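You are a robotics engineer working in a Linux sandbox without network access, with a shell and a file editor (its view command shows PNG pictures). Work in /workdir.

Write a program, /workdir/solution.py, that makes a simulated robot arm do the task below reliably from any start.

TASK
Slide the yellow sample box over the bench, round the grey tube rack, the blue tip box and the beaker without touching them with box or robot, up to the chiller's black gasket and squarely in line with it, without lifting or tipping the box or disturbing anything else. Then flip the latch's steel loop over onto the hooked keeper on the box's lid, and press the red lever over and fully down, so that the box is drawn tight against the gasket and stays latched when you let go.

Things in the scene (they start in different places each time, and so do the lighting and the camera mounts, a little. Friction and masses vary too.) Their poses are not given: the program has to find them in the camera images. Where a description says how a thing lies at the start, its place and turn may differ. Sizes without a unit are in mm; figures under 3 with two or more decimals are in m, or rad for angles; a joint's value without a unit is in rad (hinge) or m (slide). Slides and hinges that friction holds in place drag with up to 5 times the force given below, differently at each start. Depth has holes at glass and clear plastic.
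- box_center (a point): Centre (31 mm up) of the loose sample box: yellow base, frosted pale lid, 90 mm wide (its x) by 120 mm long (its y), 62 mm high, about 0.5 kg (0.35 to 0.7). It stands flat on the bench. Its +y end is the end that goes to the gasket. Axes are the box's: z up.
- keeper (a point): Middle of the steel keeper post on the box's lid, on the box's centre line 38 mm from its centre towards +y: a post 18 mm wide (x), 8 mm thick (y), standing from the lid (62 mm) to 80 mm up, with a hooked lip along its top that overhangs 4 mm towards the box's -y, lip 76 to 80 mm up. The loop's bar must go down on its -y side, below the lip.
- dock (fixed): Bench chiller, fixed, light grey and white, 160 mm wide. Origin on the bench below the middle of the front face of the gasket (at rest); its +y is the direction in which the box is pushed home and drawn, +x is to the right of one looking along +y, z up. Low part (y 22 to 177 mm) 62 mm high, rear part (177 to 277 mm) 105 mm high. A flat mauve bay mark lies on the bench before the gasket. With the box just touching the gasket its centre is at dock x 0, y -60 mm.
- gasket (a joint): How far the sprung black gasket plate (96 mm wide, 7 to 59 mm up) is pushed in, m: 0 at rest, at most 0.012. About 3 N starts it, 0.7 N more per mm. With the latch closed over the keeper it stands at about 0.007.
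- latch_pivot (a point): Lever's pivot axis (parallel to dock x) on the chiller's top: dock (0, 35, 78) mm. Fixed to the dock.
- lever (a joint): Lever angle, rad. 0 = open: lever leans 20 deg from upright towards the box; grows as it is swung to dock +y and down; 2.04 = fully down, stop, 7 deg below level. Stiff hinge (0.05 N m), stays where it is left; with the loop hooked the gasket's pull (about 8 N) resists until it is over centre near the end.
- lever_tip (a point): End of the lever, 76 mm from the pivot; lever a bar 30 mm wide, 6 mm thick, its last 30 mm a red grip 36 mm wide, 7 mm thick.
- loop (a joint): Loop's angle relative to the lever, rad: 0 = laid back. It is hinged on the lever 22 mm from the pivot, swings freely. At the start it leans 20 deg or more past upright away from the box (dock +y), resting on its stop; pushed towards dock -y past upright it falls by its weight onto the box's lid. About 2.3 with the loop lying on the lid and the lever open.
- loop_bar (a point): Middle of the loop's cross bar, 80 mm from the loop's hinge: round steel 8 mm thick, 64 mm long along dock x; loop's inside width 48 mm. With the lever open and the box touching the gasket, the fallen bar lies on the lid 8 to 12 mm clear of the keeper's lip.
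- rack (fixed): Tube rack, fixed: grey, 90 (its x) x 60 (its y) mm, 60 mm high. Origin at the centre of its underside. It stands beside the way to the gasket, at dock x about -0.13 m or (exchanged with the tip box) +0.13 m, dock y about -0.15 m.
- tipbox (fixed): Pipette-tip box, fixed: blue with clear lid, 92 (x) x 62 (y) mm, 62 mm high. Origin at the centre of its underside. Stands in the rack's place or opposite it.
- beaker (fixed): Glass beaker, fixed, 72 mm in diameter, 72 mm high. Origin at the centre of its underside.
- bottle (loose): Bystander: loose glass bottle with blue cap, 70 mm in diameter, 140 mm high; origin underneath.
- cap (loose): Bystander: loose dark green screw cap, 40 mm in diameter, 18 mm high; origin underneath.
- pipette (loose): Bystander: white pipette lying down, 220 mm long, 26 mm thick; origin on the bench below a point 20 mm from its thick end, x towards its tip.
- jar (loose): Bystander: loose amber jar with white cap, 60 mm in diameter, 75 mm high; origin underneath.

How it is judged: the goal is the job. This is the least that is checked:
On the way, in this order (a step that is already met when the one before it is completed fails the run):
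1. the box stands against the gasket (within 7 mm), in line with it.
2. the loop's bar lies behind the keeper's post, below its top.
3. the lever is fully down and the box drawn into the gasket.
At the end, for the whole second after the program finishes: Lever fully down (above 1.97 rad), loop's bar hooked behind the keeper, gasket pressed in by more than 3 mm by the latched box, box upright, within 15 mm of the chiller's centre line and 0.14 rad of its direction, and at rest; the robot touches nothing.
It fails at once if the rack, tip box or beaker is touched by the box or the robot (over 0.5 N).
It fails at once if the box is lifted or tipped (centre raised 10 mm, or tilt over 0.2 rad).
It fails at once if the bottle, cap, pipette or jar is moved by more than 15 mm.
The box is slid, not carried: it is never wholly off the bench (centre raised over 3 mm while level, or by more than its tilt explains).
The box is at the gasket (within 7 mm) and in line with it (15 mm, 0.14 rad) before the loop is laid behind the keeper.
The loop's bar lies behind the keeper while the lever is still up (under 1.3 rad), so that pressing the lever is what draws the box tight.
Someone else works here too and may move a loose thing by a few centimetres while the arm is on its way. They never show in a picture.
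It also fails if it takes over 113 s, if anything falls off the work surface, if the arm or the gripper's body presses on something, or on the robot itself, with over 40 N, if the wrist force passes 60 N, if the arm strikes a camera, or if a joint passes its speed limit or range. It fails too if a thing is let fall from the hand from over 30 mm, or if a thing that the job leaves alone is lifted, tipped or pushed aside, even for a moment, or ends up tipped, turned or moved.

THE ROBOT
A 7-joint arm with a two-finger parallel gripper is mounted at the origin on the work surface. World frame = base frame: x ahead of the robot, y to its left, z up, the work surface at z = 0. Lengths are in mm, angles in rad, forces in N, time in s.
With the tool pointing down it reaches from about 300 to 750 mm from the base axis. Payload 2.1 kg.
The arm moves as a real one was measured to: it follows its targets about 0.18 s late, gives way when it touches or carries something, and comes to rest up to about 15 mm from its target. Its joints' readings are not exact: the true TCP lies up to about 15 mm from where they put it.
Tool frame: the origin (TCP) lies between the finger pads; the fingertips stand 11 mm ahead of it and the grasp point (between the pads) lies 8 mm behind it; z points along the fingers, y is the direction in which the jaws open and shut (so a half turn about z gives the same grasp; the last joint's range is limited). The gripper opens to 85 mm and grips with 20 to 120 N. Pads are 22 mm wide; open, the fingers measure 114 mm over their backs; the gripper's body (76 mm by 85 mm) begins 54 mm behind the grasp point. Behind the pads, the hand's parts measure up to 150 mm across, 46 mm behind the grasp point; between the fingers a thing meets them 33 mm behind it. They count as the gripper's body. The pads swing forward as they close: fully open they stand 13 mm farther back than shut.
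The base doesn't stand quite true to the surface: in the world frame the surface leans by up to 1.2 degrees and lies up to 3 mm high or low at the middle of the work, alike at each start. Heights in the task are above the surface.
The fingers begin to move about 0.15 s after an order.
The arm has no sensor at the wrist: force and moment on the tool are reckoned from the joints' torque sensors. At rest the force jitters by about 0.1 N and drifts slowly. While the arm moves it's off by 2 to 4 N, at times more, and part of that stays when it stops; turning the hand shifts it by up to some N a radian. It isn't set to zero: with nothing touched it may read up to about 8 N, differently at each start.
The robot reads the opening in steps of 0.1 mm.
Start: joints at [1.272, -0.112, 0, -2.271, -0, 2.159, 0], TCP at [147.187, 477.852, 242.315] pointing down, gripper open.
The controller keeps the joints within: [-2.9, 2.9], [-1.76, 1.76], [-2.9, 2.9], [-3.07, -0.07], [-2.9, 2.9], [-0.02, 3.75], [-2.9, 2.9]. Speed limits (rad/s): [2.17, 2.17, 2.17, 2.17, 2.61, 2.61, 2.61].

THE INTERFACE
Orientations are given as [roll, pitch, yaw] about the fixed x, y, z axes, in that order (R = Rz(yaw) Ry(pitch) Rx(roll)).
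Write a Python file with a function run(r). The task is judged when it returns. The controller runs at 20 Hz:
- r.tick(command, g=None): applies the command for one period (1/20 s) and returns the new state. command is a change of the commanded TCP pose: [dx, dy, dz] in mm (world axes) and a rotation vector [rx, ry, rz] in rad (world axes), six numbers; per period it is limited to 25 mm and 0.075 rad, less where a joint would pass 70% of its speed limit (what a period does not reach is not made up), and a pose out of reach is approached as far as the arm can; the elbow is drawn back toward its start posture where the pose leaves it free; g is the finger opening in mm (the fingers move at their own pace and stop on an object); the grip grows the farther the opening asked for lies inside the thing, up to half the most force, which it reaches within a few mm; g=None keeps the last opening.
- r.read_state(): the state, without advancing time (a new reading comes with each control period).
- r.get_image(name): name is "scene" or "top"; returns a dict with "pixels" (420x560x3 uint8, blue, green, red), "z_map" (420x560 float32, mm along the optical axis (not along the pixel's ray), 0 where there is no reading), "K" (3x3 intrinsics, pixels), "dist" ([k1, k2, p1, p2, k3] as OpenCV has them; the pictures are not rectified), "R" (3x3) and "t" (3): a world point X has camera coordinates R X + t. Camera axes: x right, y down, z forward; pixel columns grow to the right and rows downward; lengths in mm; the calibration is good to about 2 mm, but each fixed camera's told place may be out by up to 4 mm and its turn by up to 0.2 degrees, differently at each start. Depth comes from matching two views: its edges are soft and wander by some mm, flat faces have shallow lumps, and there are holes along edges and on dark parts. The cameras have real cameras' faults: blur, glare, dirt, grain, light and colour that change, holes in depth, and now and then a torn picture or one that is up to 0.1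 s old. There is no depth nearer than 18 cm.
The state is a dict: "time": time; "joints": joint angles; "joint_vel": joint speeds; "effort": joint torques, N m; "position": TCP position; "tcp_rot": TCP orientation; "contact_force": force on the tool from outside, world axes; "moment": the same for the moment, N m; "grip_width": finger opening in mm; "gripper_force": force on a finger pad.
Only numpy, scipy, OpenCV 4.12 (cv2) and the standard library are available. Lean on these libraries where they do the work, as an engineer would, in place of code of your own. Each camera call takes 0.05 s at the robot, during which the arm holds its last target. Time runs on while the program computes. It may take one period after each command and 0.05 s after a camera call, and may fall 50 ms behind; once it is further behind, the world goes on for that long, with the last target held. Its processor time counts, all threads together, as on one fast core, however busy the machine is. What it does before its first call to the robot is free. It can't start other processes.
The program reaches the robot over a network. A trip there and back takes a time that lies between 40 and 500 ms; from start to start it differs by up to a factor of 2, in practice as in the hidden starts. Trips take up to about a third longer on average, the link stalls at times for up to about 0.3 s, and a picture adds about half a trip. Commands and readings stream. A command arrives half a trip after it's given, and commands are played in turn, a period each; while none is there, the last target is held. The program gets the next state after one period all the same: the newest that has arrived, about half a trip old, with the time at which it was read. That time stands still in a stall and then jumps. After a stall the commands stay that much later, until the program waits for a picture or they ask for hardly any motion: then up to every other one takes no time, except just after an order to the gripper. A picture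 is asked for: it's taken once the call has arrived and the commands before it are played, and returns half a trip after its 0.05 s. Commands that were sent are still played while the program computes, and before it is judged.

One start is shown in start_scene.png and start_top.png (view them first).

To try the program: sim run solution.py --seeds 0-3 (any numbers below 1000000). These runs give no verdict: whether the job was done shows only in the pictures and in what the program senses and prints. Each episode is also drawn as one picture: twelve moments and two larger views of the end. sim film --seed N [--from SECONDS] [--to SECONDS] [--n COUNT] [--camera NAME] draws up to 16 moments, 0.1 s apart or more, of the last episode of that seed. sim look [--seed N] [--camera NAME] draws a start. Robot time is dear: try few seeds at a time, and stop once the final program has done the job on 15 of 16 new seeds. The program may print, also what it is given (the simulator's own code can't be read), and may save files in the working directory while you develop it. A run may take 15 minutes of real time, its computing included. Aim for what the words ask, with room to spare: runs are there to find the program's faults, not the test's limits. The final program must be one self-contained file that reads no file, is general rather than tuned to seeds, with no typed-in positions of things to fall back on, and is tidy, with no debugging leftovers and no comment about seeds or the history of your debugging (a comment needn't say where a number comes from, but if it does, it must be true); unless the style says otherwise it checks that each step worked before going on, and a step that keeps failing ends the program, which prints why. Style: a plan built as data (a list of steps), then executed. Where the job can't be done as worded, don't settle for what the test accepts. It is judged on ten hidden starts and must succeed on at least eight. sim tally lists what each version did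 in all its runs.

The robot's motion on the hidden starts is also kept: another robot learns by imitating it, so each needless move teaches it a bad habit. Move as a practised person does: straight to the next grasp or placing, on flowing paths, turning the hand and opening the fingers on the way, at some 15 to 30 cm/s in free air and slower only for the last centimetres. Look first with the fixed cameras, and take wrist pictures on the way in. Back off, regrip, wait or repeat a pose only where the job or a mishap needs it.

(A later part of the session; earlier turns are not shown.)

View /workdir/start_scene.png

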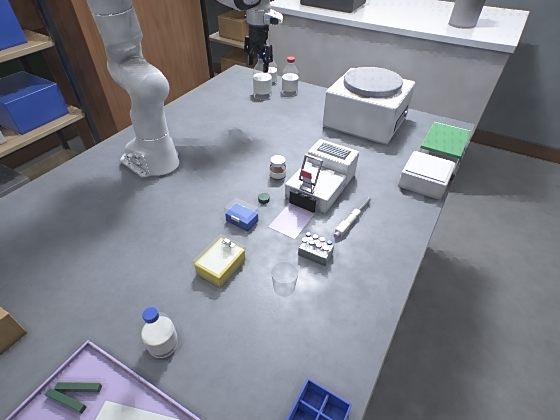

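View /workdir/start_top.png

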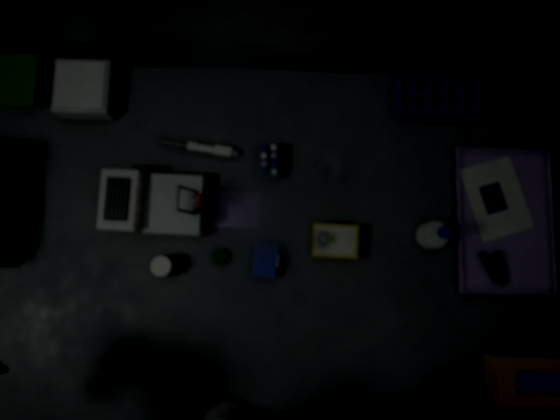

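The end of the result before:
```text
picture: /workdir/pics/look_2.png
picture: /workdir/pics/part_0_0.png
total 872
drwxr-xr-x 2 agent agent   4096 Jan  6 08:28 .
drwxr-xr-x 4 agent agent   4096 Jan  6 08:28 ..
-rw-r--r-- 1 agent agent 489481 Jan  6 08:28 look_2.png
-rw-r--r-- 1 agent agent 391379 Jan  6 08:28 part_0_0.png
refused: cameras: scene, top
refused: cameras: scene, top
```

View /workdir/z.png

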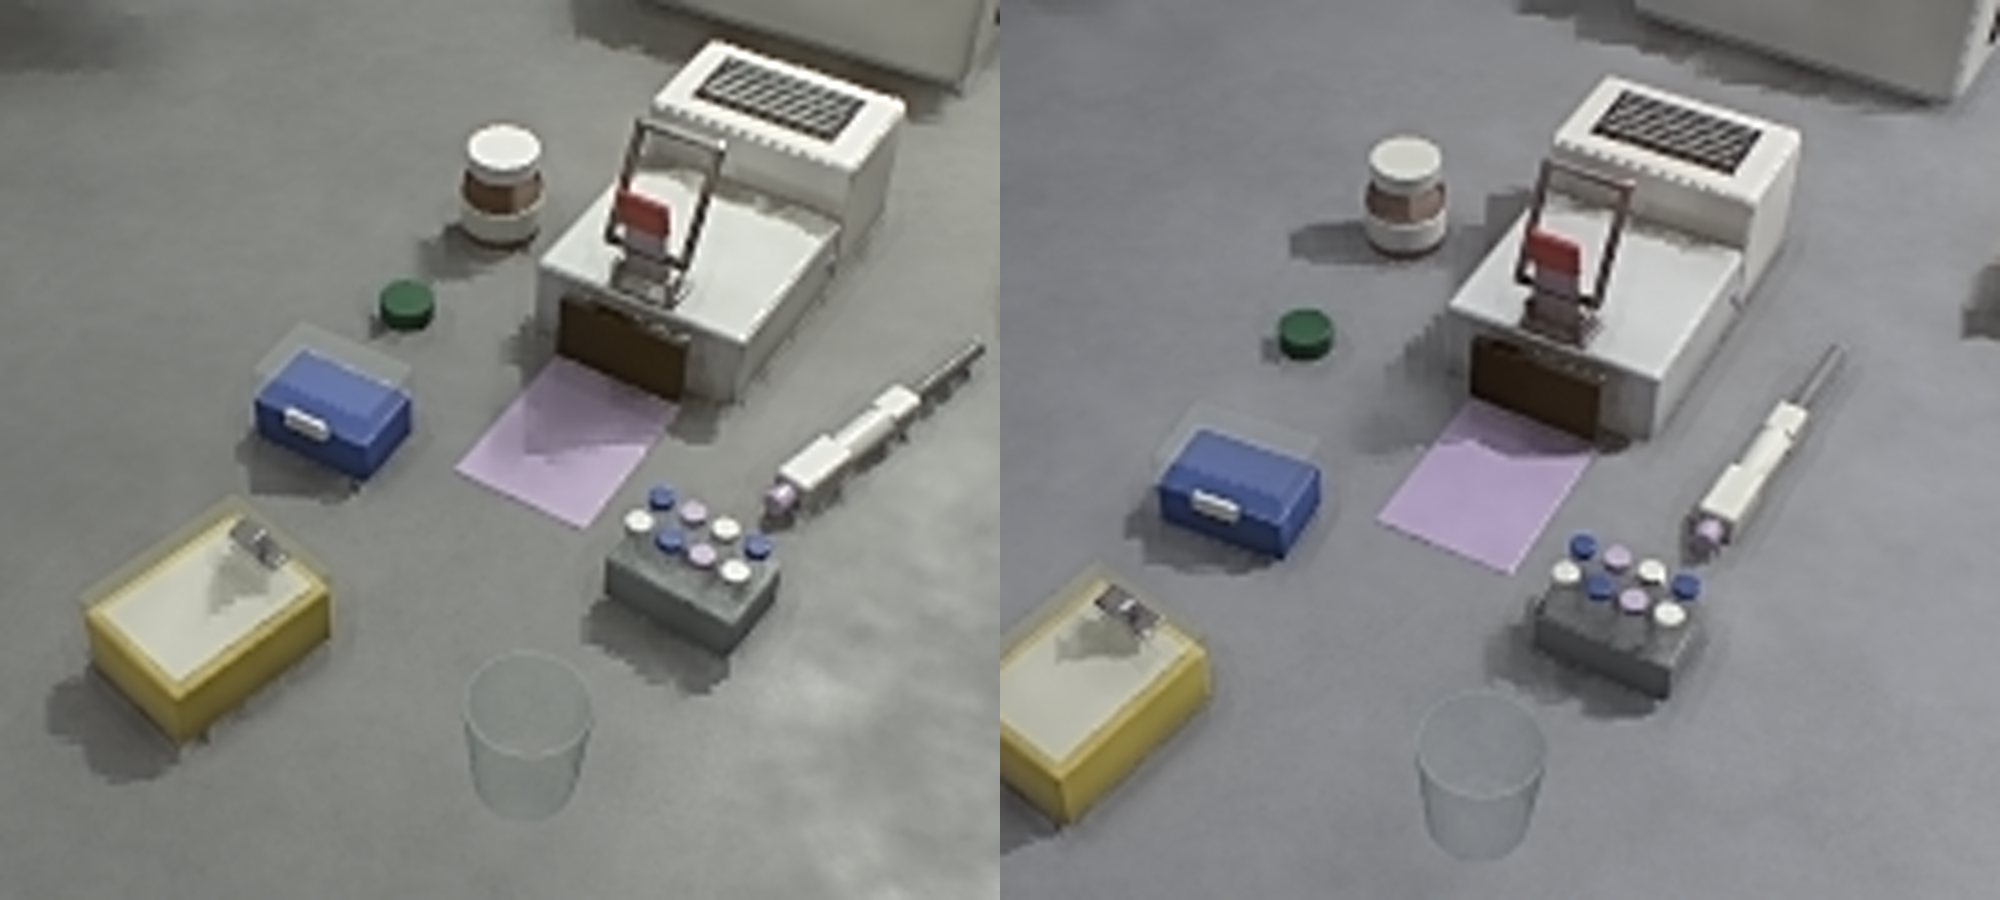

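```bash
cd /workdir; cat > v3.py <<'E'
import pickle,glob,cv2,numpy as np
fs=['data/cap_-115757.pkl','data/cap_-94482.pkl','data/cap_-129220.pkl','data/cap_-103761.pkl']
def pts(d):
    K=d['K'];u,v=np.meshgrid(np.arange(560),np.arange(420))
    p=cv2.undistortPoints(np.dstack([u,v]).reshape(-1,1,2).astype(np.float32),K,d['dist']).reshape(420,560,2)
    z=d['z_map'];return (np.dstack([p*z[...,None],z])-d['t'])@d['R']
rows=[]
for f in fs:
    D=pickle.load(open(f,'rb'))
    for n in('top','scene'):
        row=[]
        for d in D[n]:
            P=pts(d);z=d['z_map']
            m=(z>0)&(abs(P[...,2])<25)&(P[...,0]>200)&(P[...,0]<750)&(abs(P[...,1])<450)
            Q=P[m];A=np.c_[Q[:,0]-500,Q[:,1],np.ones(len(Q))];k=np.ones(len(Q),bool)
            for i in range(4):
                c=np.linalg.lstsq(A[k],Q[k,2],rcond=None)[0];e=Q[:,2]-A@c;k=abs(e)<2.5*e[k].std()
            H=P[...,2]-c[0]*(P[...,0]-500)-c[1]*P[...,1]-c[2]
            h=cv2.applyColorMap(np.clip((H+10)*1.4,0,255).astype(np.uint8),cv2.COLORMAP_TURBO);h[z==0]=0
            row.append(cv2.resize(h[130:300,60:380] if n=='top' else h[120:290,130:450],None,fx=3,fy=3,interpolation=cv2.INTER_NEAREST))
        print(n,c.round(4),e[k].std().round(2),(-d['R'].T@d['t']).round(), np.std((D[n][0]['z_map']-D[n][1]['z_map'])[m&(D[n][0]['z_map']>0)&(D[n][1]['z_map']>0)]))
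        rows.append(np.hstack(row[:2]))
cv2.imwrite('z.png',np.vstack(rows[4:6]))
E
python3 v3.py
```

View /workdir/z.png

```text
top [-4.0000e-04  1.4900e-02  2.0595e+00] 3.03 [ 392. -133. 1272.] 4.4683332
scene [-3.9000e-03  1.6800e-02  8.8786e+00] 2.5 [ 951. -742.  855.] 4.953827
top [-1.7000e-03  1.7900e-02  1.8305e+00] 3.18 [ 377. -123. 1295.] 4.6247272
scene [1.0000e-04 1.6000e-02 2.5724e+00] 2.4 [ 953. -764.  818.] 4.899964
top [1.8000e-03 1.3800e-02 4.6353e+00] 3.16 [ 387. -106. 1298.] 4.5888176
scene [-2.0000e-04  1.7600e-02  6.5185e+00] 2.45 [ 971. -738.  843.] 4.9148884
top [-9.0000e-04  1.1400e-02  1.2319e+00] 3.2 [ 400. -123. 1299.] 4.6821914
scene [5.000e-04 1.290e-02 7.163e-01] 2.53 [ 969. -754.  844.] 5.075433
```

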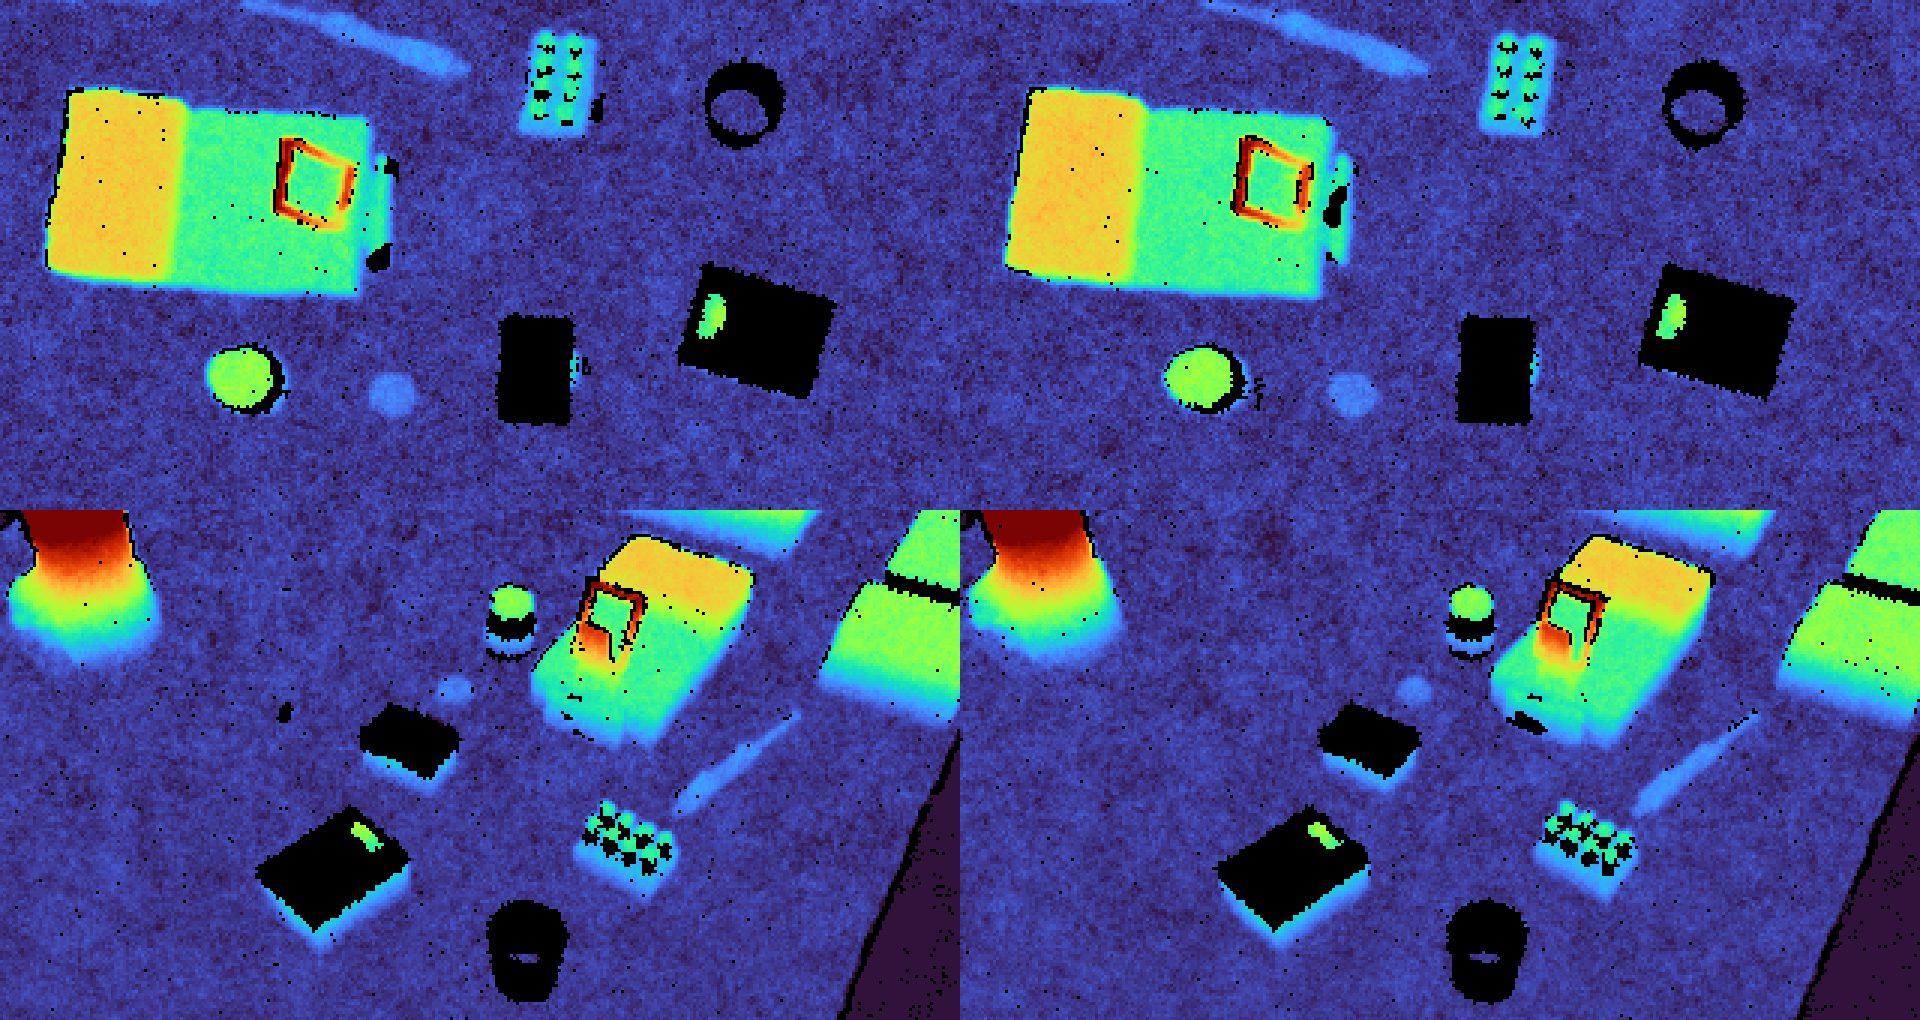

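```bash
cd /workdir; cat > dev.py <<'E'
import numpy as np, cv2, pickle
from scipy.spatial.transform import Rotation as Rot, Slerp
from scipy import ndimage, optimize
def rot2(a): return np.array([[np.cos(a),-np.sin(a)],[np.sin(a),np.cos(a)]])
class View:
    def __init__(s,d,plane=None):
        s.d=d;K=d['K'];u,v=np.meshgrid(np.arange(560),np.arange(420))
        p=cv2.undistortPoints(np.dstack([u,v]).reshape(-1,1,2).astype(np.float32),K,d['dist']).reshape(420,560,2)
        rays=np.dstack([p,np.ones((420,560))])@d['R'];eye=-d['R'].T@d['t'];z=d['z_map']
        P=eye+rays*z[...,None]
        if plane is None:
            m=(z>0)&(abs(P[...,2])<25)&(P[...,0]>200)&(P[...,0]<750)&(abs(P[...,1])<450)
            Q=P[m][::5];A=np.c_[Q[:,:2],np.ones(len(Q))];k=np.ones(len(Q),bool)
            for i in range(4):
                c=np.linalg.lstsq(A[k],Q[k,2],rcond=None)[0];e=Q[:,2]-A@c;k=abs(e)<2.5*e[k].std()
            plane=c
        s.plane=c=plane
        s.Rb=Rot.from_rotvec([c[1],-c[0],0]).as_matrix();s.ob=np.array([0,0,c[2]])
        s.eye=(eye-s.ob)@s.Rb;s.rays=rays@s.Rb;s.P=s.eye+s.rays*z[...,None];s.hole=z==0;s.img=d['pixels']
    def at(s,h,m):
        r=s.rays[m];return (s.eye+r*((h-s.eye[2])/r[:,2:]))[:,:2]
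    def proj(s,X):
        X=np.asarray(X,float).reshape(-1,3)@s.Rb.T+s.ob
        return cv2.projectPoints(X,cv2.Rodrigues(s.d['R'])[0],s.d['t'],s.d['K'],s.d['dist'])[0].reshape(-1,2)
def rough(v):
    lab,n=ndimage.label(ndimage.binary_opening(ndimage.binary_fill_holes(v.hole),iterations=2))
    best=None
    for i in range(1,n+1):
        m=lab==i
        if m.sum()<500: continue
        q=v.at(62,m);c,(w,h),a=cv2.minAreaRect(q.astype(np.float32));a=np.radians(a)
        if w>h: w,h,a=h,w,a+np.pi/2
        if abs(w-90)<10 and abs(h-120)<10:
            k=v.at(70,m&~v.hole).mean(0)
            if (rot2(a).T@(k-c))[1]<0:a+=np.pi
            best=np.array([*c,(a+np.pi)%(2*np.pi)-np.pi]);print('box',w,h,rot2(a).T@(k-c))
    H=v.P[...,2]
    lab,n=ndimage.label(ndimage.binary_opening(ndimage.binary_closing((H>45)&~v.hole),iterations=3))
    for i in range(1,n+1):
        m=(lab==i)&~v.hole&(H>45)
        if m.sum()<2000: continue
        q=v.P[m][:,:2];c,(w,h),a=cv2.minAreaRect(q.astype(np.float32));a=np.radians(a)
        if w>h: w,h,a=h,w,a+np.pi/2
        if abs(w-165)<20 and abs(h-270)<30:
            k=q[abs(H[m]-105)<8].mean(0)
            if (rot2(a).T@(k-c))[1]<0:a+=np.pi
            dock=np.array([*(c+rot2(a)@[0,h/2-280]),(a+np.pi)%(2*np.pi)-np.pi]);print('dock',w,h)
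    return best,dock
def hand(yaw,lean):
    return Rot.from_euler('z',yaw)*Rot.from_euler('x',lean)*Rot.from_euler('xyz',[np.pi,0,np.pi/2])
class Arm:
    def __init__(s,r):
        s.r=r;s.s=r.read_state();s.p=np.array([147.187,477.852,242.315]);s.R=Rot.from_euler('xyz',[np.pi,0,1.272]);s.log=[];s.pics={};s.tag=''
    def tick(s,p=None,R=None,g=None):
        p=s.p if p is None else np.array(p,float);R=s.R if R is None else R
        s.s=s.r.tick([*(p-s.p),*(R*s.R.inv()).as_rotvec()],g);s.p,s.R=p,R
        s.log.append(dict(s.s,cmd=p,cmdR=R.as_rotvec(),tag=s.tag))
    def move(s,p,R,T,g=None,via=None,stop=None):
        p0,R0=s.p,s.R;n=int(T*20);p=np.array(p,float)
        via=(p0+p)/2 if via is None else np.array(via,float)
        for i in range(1,n+1):
            t=i/n;t=t*t*(3-2*t)
            s.tick((1-t)**2*p0+2*t*(1-t)*via+t*t*p,Rot.from_rotvec(t*(R*R0.inv()).as_rotvec())*R0,g)
            if stop and stop(): return True
    def wait(s,T,g=None):
        for i in range(int(T*20)): s.tick(g=g)
    def snap(s,name):
        s.pics[name]={n:s.r.get_image(n) for n in('top','scene')};s.tick();s.pics[name]['state']=s.s
if __name__=='__main__':
    import glob
    for f in sorted(glob.glob('data/cap*')):
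        D=pickle.load(open(f,'rb'))
        for d in D['top'][:2]:
            b,k=rough(View(d));print(b.round(2),k.round(2),(rot2(k[2]).T@(b-k)[:2]).round())
E
python3 dev.py
cat > e1.py <<'E'
import sys;sys.path.insert(0,'/workdir')
exec(open('/workdir/dev.py').read().split("if __name__")[0])
def run(r):
    a=Arm(r);a.snap('start');v=View(a.pics['start']['top']);b,k=rough(v)
    W=lambda pose,x,y,z: v.Rb@np.array([*(pose[:2]+rot2(pose[2])@[x,y]),z])+v.ob
    R=hand(b[2],np.radians(25));ax=R.apply([0,0,1])
    kp=W(b,0,38,77)
    a.tag='fly';a.move(kp-ax*50,R,3.8,g=50,via=[500,250,340]);a.tag='rest';a.wait(1.0);a.snap('hover')
    print('err',a.s['position']-a.p)
    f0=a.s['contact_force'].copy()
    a.tag='down'
    for i in range(120):
        a.tick(a.p+ax*0.75)
        if a.s['contact_force'][2]-f0[2]>8: break
    a.tag='rest2';a.wait(0.8);a.snap('touch')
    print('touch',a.s['position']-kp,a.p-kp,a.s['contact_force']-f0)
    a.tag='up';a.move(a.p-ax*40,R,2.0);a.wait(.5)
    a.move(W(b,0,38,110),hand(b[2],0),1.0,g=0);a.wait(1);a.snap('upright')
    pickle.dump(dict(log=a.log,pics=a.pics,b=b,k=k),open('data/e1_%.0f.pkl'%b[0],'wb'))
E
sim run e1.py --seeds 2; ls data pics
```

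```text
box 95.29151153564453 125.95529174804688 [ 0.42565981 40.00055915]
dock 169.7034912109375 299.62677001953125
[ 4.7790e+02 -2.9116e+02 -1.4000e-01] [5.8155e+02 8.6180e+01 4.0000e-02] [-118. -373.]
box 95.56240844726562 125.38970947265625 [-0.39659963 40.52159836]
seed 2: ran (19.8 s)
  peaks (forces smoothed over 0.04 s; joint_speed as a share of its limit): {'wrist_N': 11.93, 'joint_speed': 0.45}
  printed:
    box 95.52739715576172 124.25569915771484 [-0.38078176 40.67788949]
    dock 175.3533172607422 296.4681701660156
    err [-2.43399004  4.29200614 -8.64888156]
    touch [ 5.6164591   6.82980921 -1.62697834] [  2.75901544   9.54060297 -21.298233  ] [-2.81308153 -3.28333195 10.84871634]
seed 2 drawn, picture: /workdir/pics/film_5_2.png
1 run
data:
cap_-103761.pkl
cap_-115757.pkl
cap_-129220.pkl
cap_-94482.pkl
e1_513.pkl

pics:
film_5_2.png
look_2.png
part_0_0.png
Traceback (most recent call last):
  File "/workdir/dev.py", line 74, in <module>
    b,k=rough(View(d));print(b.round(2),k.round(2),(rot2(k[2]).T@(b-k)[:2]).round())
        ~~~~~^^^^^^^^^
  File "/workdir/dev.py", line 48, in rough
    return best,dock
                ^^^^
UnboundLocalError: cannot access local variable 'dock' where it is not associated with a value
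```

View /workdir/pics/film_5_2.png

```bash
cd /workdir; cat > show.py <<'E'
import sys;from dev import *
def panel(d,st,half=45,k=5,center=None):
    v=View(d);tcp=(st['position']-v.ob)@v.Rb
    c=v.proj(tcp if center is None else center)[0].round().astype(int)
    H=v.P[...,2];h=cv2.applyColorMap(np.clip((H+10)*.8,0,255).astype(np.uint8),cv2.COLORMAP_TURBO);h[v.hole]=0
    out=[]
    g=np.clip(v.img*(110/np.median(v.img)),0,255).astype(np.uint8)
    for im,it in((g,cv2.INTER_CUBIC),(h,cv2.INTER_NEAREST)):
        im=cv2.copyMakeBorder(im,100,100,100,100,cv2.BORDER_CONSTANT)
        o=cv2.resize(im[c[1]+100-half:c[1]+100+half,c[0]+100-half:c[0]+100+half],None,fx=k,fy=k,interpolation=it)
        p=(v.proj(tcp)[0]-c+half+.5)*k
        cv2.circle(o,tuple(p.astype(int)),3,(0,0,255),-1);out.append(o)
    return np.hstack(out)
if __name__=='__main__':
    D=pickle.load(open(sys.argv[1],'rb'))
    cv2.imwrite('z.png',np.vstack([np.hstack([panel(D['pics'][n][c],D['pics'][n]['state']) for c in('top','scene')]) for n in sys.argv[2:]]))
E
python3 show.py data/e1_513.pkl hover touch upright
python3 - <<'E'
import pickle,numpy as np
from scipy.spatial.transform import Rotation as Rot
np.set_printoptions(precision=1,suppress=True,linewidth=200)
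D=pickle.load(open('/workdir/data/e1_513.pkl','rb'))
for i,l in enumerate(D['log']):
    if i%4==0: print(i,l['tag'],'%.2f'%l['time'],l['cmd'],l['position']-l['cmd'],l['contact_force'],1000*(Rot.from_euler('xyz',l['tcp_rot'])*Rot.from_rotvec(l['cmdR']).inv()).as_rotvec(),l['grip_width'])
E
```

View /workdir/z.png

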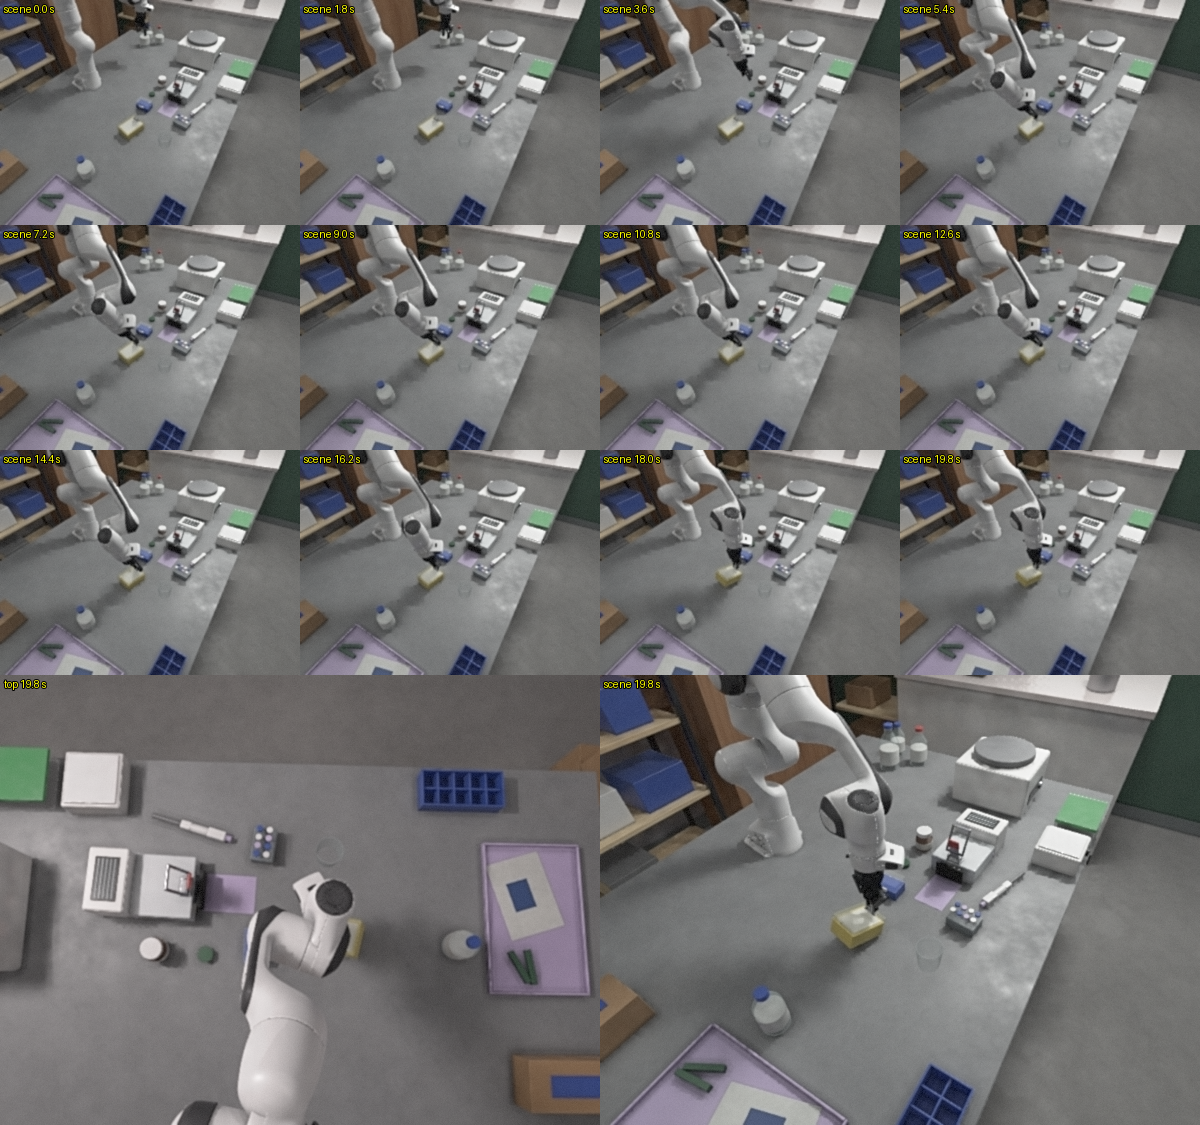

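```text
0  0.66 [147.2 477.9 242.3] [-0.1 -0.3 -2.1] [ 0.1 -0.3 -2.9] [-4.   1.2 -0. ] 85.38600000000001
4 fly 0.88 [152.8 474.2 243.9] [-5.7  3.4 -3.6] [ 0.1 -0.3 -2.9] [-7.4  2.2 -0.1] 85.38600000000001
8 fly 1.07 [168.7 463.6 248.1] [-21.6  14.   -7.8] [ 0.  -0.4 -2.7] [-16.9   5.1  -0.5] 82.992
12 fly 1.28 [192.9 446.4 254. ] [-42.4  30.2 -13.8] [-0.8 -0.1 -2.7] [-31.8  10.4  -8.2] 54.150000000000006
16 fly 1.48 [223.5 423.  260.6] [-56.7  47.5 -19.3] [-1.  -0.7 -3.7] [-49.   18.2 -17.1] 50.046
20 fly 1.67 [258.2 393.6 266.6] [-67.4  62.9 -20.5] [-1.7 -0.6 -3.3] [-63.2  26.6 -20.6] 50.046
24 fly 1.87 [295.1 358.4 271. ] [-74.4  75.3 -17.2] [-0.3 -0.9 -3.5] [-73.9  34.5 -22.5] 50.046
28 fly 2.07 [332.3 317.9 272.8] [-77.1  87.3 -12. ] [-0.4 -0.5 -3.2] [-80.7  38.2 -22.8] 50.046
32 fly 2.27 [368.  272.5 271.3] [-73.   95.6  -5.4] [-0.3  0.4 -3.6] [-83.4  40.8 -23.2] 50.046
36 fly 2.44 [401.  223.  265.9] [-74. 111.   2.] [-0.7 -0.4 -4.2] [-90.2  44.7 -23.6] 50.046
40 fly 2.68 [430.2 170.4 256.7] [-58.9 107.5  10.2] [-0.  -0.7 -1.5] [-85.5  42.7 -22.3] 50.046
44 fly 2.87 [455.  115.7 243.7] [-52.6 114.2  18.6] [-0.2  0.2 -3. ] [-94.6  39.3 -19.9] 50.046
48 fly 3.08 [475.   60.4 227.5] [-42.9 109.9  26.2] [ 0.7 -1.  -3.2] [-93.7  35.6 -15.5] 50.046
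52 fly 3.27 [490.4   6.2 209. ] [-39.7 112.4  36.5] [ 0.2 -0.6 -3.1] [-76.3  35.2 -11.9] 50.046
56 fly 3.48 [501.6 -45.3 189.4] [-36.5 109.1  38.7] [-0.5 -1.6 -2.7] [-51.9  33.   -9.9] 50.046
60 fly 3.67 [509.  -92.  169.9] [-32.3 107.   40.1] [ 0.3 -0.8 -3.4] [-33.4  28.5 -11. ] 50.046
64 fly 3.88 [ 513.5 -131.8  152.2] [-23.   95.2  38.8] [ 0.2 -0.5 -3. ] [-26.1   9.3 -19.4] 50.046
68 fly 4.05 [ 515.9 -162.7  137.8] [-18.8  87.5  38.3] [ 0.6 -1.1 -2.7] [-26.1   6.  -21. ] 50.046
72 fly 4.28 [ 517.  -182.7  128.3] [-14.   58.2  28.1] [ 0.5 -1.2 -1.7] [-26.5   6.4 -20.7] 50.046
76 fly 4.48 [ 517.3 -189.7  124.8] [-11.5  31.1  14. ] [ 0.2 -0.9 -3.7] [-23.8  11.7 -18. ] 50.046
80 rest 4.68 [ 517.3 -189.7  124.8] [-10.1   9.5   1.3] [-0.3 -2.1 -2.2] [-19.   16.7 -15.6] 50.046
84 rest 4.87 [ 517.3 -189.7  124.8] [-7.9  1.4 -4.2] [ 0.4 -1.1 -2.8] [-12.8  16.4 -17.4] 50.046
88 rest 5.08 [ 517.3 -189.7  124.8] [-4.4  3.6 -5.2] [-0.1 -0.9 -2.7] [  1.3  10.6 -16.3] 50.046
92 rest 5.28 [ 517.3 -189.7  124.8] [-3.3  5.  -6.8] [-0.8 -1.3 -2.4] [10.1  9.8 -9.1] 50.046
96 rest 5.48 [ 517.3 -189.7  124.8] [-3.6  4.6 -8.3] [-1.1 -0.7 -2.1] [14.6 10.8 -1.1] 50.046
100 down 6.43 [ 517.6 -188.8  122.8] [-2.7  3.4 -6.6] [ 0.4 -1.3 -2.5] [17.1  2.8 12.9] 50.046
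104 down 6.62 [ 518.  -187.6  120.1] [-3.   2.2 -4. ] [-0.  -1.  -2.5] [16.7  2.6 13.7] 50.046
108 down 6.83 [ 518.3 -186.4  117.4] [-2.6  1.5 -2.5] [ 0.5 -1.3 -2.4] [16.6  1.9 14.6] 50.046
112 down 7.05 [ 518.7 -185.1  114.6] [-1.7  1.1 -1.2] [-0.5 -1.4 -2.1] [17.2  0.5 14.6] 50.046
116 down 7.24 [ 519.  -183.9  111.9] [-0.9  0.9  0.6] [-1.7 -0.9 -2.3] [17.8 -1.1 14.7] 50.046
120 down 7.45 [ 519.4 -182.7  109.2] [0.2 0.7 2.5] [-1.  -0.4 -3. ] [18.3 -3.  14.8] 50.046
124 down 7.64 [ 519.7 -181.5  106.5] [0.4 0.7 4. ] [-1.2 -1.2 -2.8] [18.6 -4.4 14.6] 50.046
128 down 7.84 [ 520.1 -180.3  103.8] [0.1 0.9 4.8] [-0.6 -1.2 -3.3] [18.7 -5.1 14.5] 50.046
132 down 8.04 [ 520.4 -179.1  101.1] [-0.2  1.1  5.5] [ 0.5 -1.2 -2.6] [18.7 -5.6 14.3] 50.046
136 down 8.23 [ 520.8 -177.8   98.3] [-0.3  1.1  5.7] [-0.9 -1.1 -2.4] [18.7 -5.7 14.2] 50.046
140 down 8.42 [ 521.1 -176.6   95.6] [-0.4  1.   5.8] [ 0.7 -1.5 -2.8] [18.8 -5.6 14.3] 50.046
144 down 8.65 [ 521.5 -175.4   92.9] [-0.3  1.2  5.3] [ 0.2 -2.3 -2.4] [18.8 -5.4 14.2] 50.046
148 down 8.84 [ 521.8 -174.2   90.2] [-0.3  1.2  5.5] [ 0.7 -1.7 -2.2] [18.8 -5.4 14.2] 50.046
152 down 9.03 [ 522.2 -173.    87.5] [-0.4  1.   5.7] [ 0.  -1.8 -2.8] [18.8 -5.4 14.1] 50.046
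156 down 9.24 [ 522.5 -171.7   84.7] [-0.3  1.1  5.5] [-0.1 -1.9 -3.5] [18.8 -5.3 14.1] 50.046
160 down 9.44 [ 522.9 -170.5   82. ] [-0.4  1.1  5.6] [-0.5 -1.9 -2.2] [18.7 -5.3 14.1] 50.046
164 down 9.62 [ 523.2 -169.3   79.3] [-0.4  0.9  6. ] [-1.  -1.3 -1.8] [18.7 -5.2 14. ] 50.046
168 down 9.85 [ 523.6 -168.1   76.6] [-0.4  1.1  5.5] [-0.6 -1.  -2.7] [18.6 -5.1 14. ] 50.046
172 down 10.05 [ 523.9 -166.9   73.9] [-0.4  0.9  5.9] [-0.2 -1.3 -2.8] [18.7 -5.  14.1] 50.046
176 down 10.24 [ 524.3 -165.7   71.1] [-0.5  0.   7.6] [-0.9 -2.2 -1.1] [18.7 -5.8 13.8] 50.046
180 down 10.44 [ 524.6 -164.4   68.4] [-0.7 -1.1 10.1] [-1.  -2.4  0. ] [19.  -7.3 13.2] 50.046
184 down 10.64 [ 525.  -163.2   65.7] [-0.3 -2.1 12.7] [-1.6 -2.7  1.3] [ 17.8 -10.1  12.1] 50.046
188 down 10.85 [ 525.3 -162.    63. ] [ 0.2 -2.8 15.2] [-1.9 -3.4  2.8] [ 16.5 -13.1  11. ] 50.046
192 down 11.02 [ 525.7 -160.8   60.3] [ 0.5 -3.6 17.8] [-1.9 -4.2  4.1] [ 15.8 -15.4  10.3] 50.046
196 rest2 11.25 [ 526.  -159.9   58.2] [ 1.2 -3.9 19.8] [-2.8 -3.4  6.4] [ 15.4 -17.9   9.1] 50.046
200 rest2 11.41 [ 526.  -159.9   58.2] [ 1.8 -3.4 19.7] [-3.  -3.9  8.1] [ 15.3 -19.3   8.2] 50.046
204 rest2 11.65 [ 526.  -159.9   58.2] [ 2.7 -2.8 19.7] [-3.2 -3.9  8.4] [ 15.2 -21.2   6.9] 50.046
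208 rest2 11.82 [ 526.  -159.9   58.2] [ 2.8 -2.7 19.7] [-2.7 -4.1  8.5] [ 15.1 -21.2   6.7] 50.046
212 rest2 12.86 [ 526.  -159.9   58.2] [ 2.9 -2.7 19.7] [-2.5 -4.3  8.5] [ 15.1 -21.1   6.7] 50.046
216 up 13.07 [ 525.8 -160.3   59.2] [ 3.  -2.3 18.7] [-2.5 -4.2  8.4] [ 15.1 -21.1   6.6] 50.046
220 up 13.28 [ 525.5 -161.6   62. ] [ 3.3 -1.  15.9] [-2.5 -4.   8.5] [ 14.9 -21.    6.7] 50.046
224 up 13.47 [ 525.  -163.4   66.1] [ 3.8  0.8 11.9] [-2.  -3.9  7.2] [ 14.8 -20.7   6.8] 50.046
228 up 13.66 [ 524.3 -165.6   71. ] [4.5 2.9 7. ] [-0.7 -3.2  5.5] [ 14.5 -20.3   7. ] 50.046
232 up 13.87 [ 523.6 -168.    76.4] [5.1 5.3 1.7] [ 1.1 -2.8  3.3] [ 14.3 -19.8   7.2] 50.046
236 up 14.06 [ 522.9 -170.4   81.7] [ 5.7  7.6 -3.6] [ 1.6 -1.9  1.9] [ 13.9 -19.4   7.8] 50.046
240 up 14.27 [ 522.3 -172.6   86.7] [ 6.1  9.6 -8.4] [ 1.7 -0.2  0.8] [ 13.2 -18.7   9. ] 50.046
244 up 14.47 [ 521.8 -174.4   90.7] [  5.8   9.9 -12.3] [ 1.5  0.5 -1.3] [  9.6 -16.9  10.4] 50.046
248 up 14.68 [ 521.4 -175.7   93.5] [  4.4   7.3 -14.9] [ 0.6 -0.3 -3.3] [  4.9 -14.4   9.1] 50.046
252 up 14.87 [ 521.3 -176.1   94.5] [  2.4   3.9 -14.7] [-0.1 -0.8 -2.9] [  3.3 -11.9   7.4] 50.046
256 up 15.07 [ 521.3 -176.1   94.5] [  1.7   2.4 -11.6] [-0.6  0.7 -3.4] [  3.2 -11.9   6.9] 50.046
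260 up 15.27 [ 521.3 -176.1   94.5] [ 1.7  2.1 -9.8] [-0.6 -0.7 -3.5] [  2.8 -12.3   6.9] 50.046
264 up 15.43 [ 521.3 -175.9   95. ] [  1.7   1.9 -10.2] [-0.2 -0.3 -3.4] [ 14.3 -15.5   7. ] 50.046
268 up 15.66 [ 521.7 -174.8   98.4] [  1.2   0.6 -13.6] [-0.5  0.1 -3.1] [ 93.  -37.9   7.4] 50.046
272 up 15.87 [ 522.2 -173.   103.5] [ -0.4  -2.  -18.8] [-0.2  0.6 -3.1] [205.3 -64.7   9.2] 36.708000000000006
276 up 16.07 [ 522.7 -171.2  108.6] [ -1.4  -5.2 -21.5] [-0.7 -1.  -7.4] [273.  -65.9  12.5] 15.732
280 up 16.27 [ 523.1 -170.   112. ] [  1.8  -2.1 -22.6] [ 0.8 -1.7 -7.8] [244.6 -45.6  15.1] 15.732
284 up 16.47 [ 523.1 -169.9  112.5] [  2.5   3.7 -20.1] [ 0.8 -1.5 -7.5] [134.8  -6.5  16.7] 15.732
288 up 16.67 [ 523.1 -169.9  112.5] [  1.6   7.  -17.4] [ 0.8 -1.  -8.8] [52.5 19.8 15.7] 15.732
292 up 16.79 [ 523.1 -169.9  112.5] [  1.3   7.7 -16.1] [ 0.  -1.7 -8.9] [35.5 24.1 14.5] 15.732
296 up 17.06 [ 523.1 -169.9  112.5] [ -0.1   4.  -15.9] [ 0.  -1.  -8.9] [31.5 25.2  9.3] 15.732
300 up 17.26 [ 523.1 -169.9  112.5] [ -0.3   3.4 -16. ] [-0.2 -0.6 -8.9] [31.1 25.5  8.4] 15.732
```

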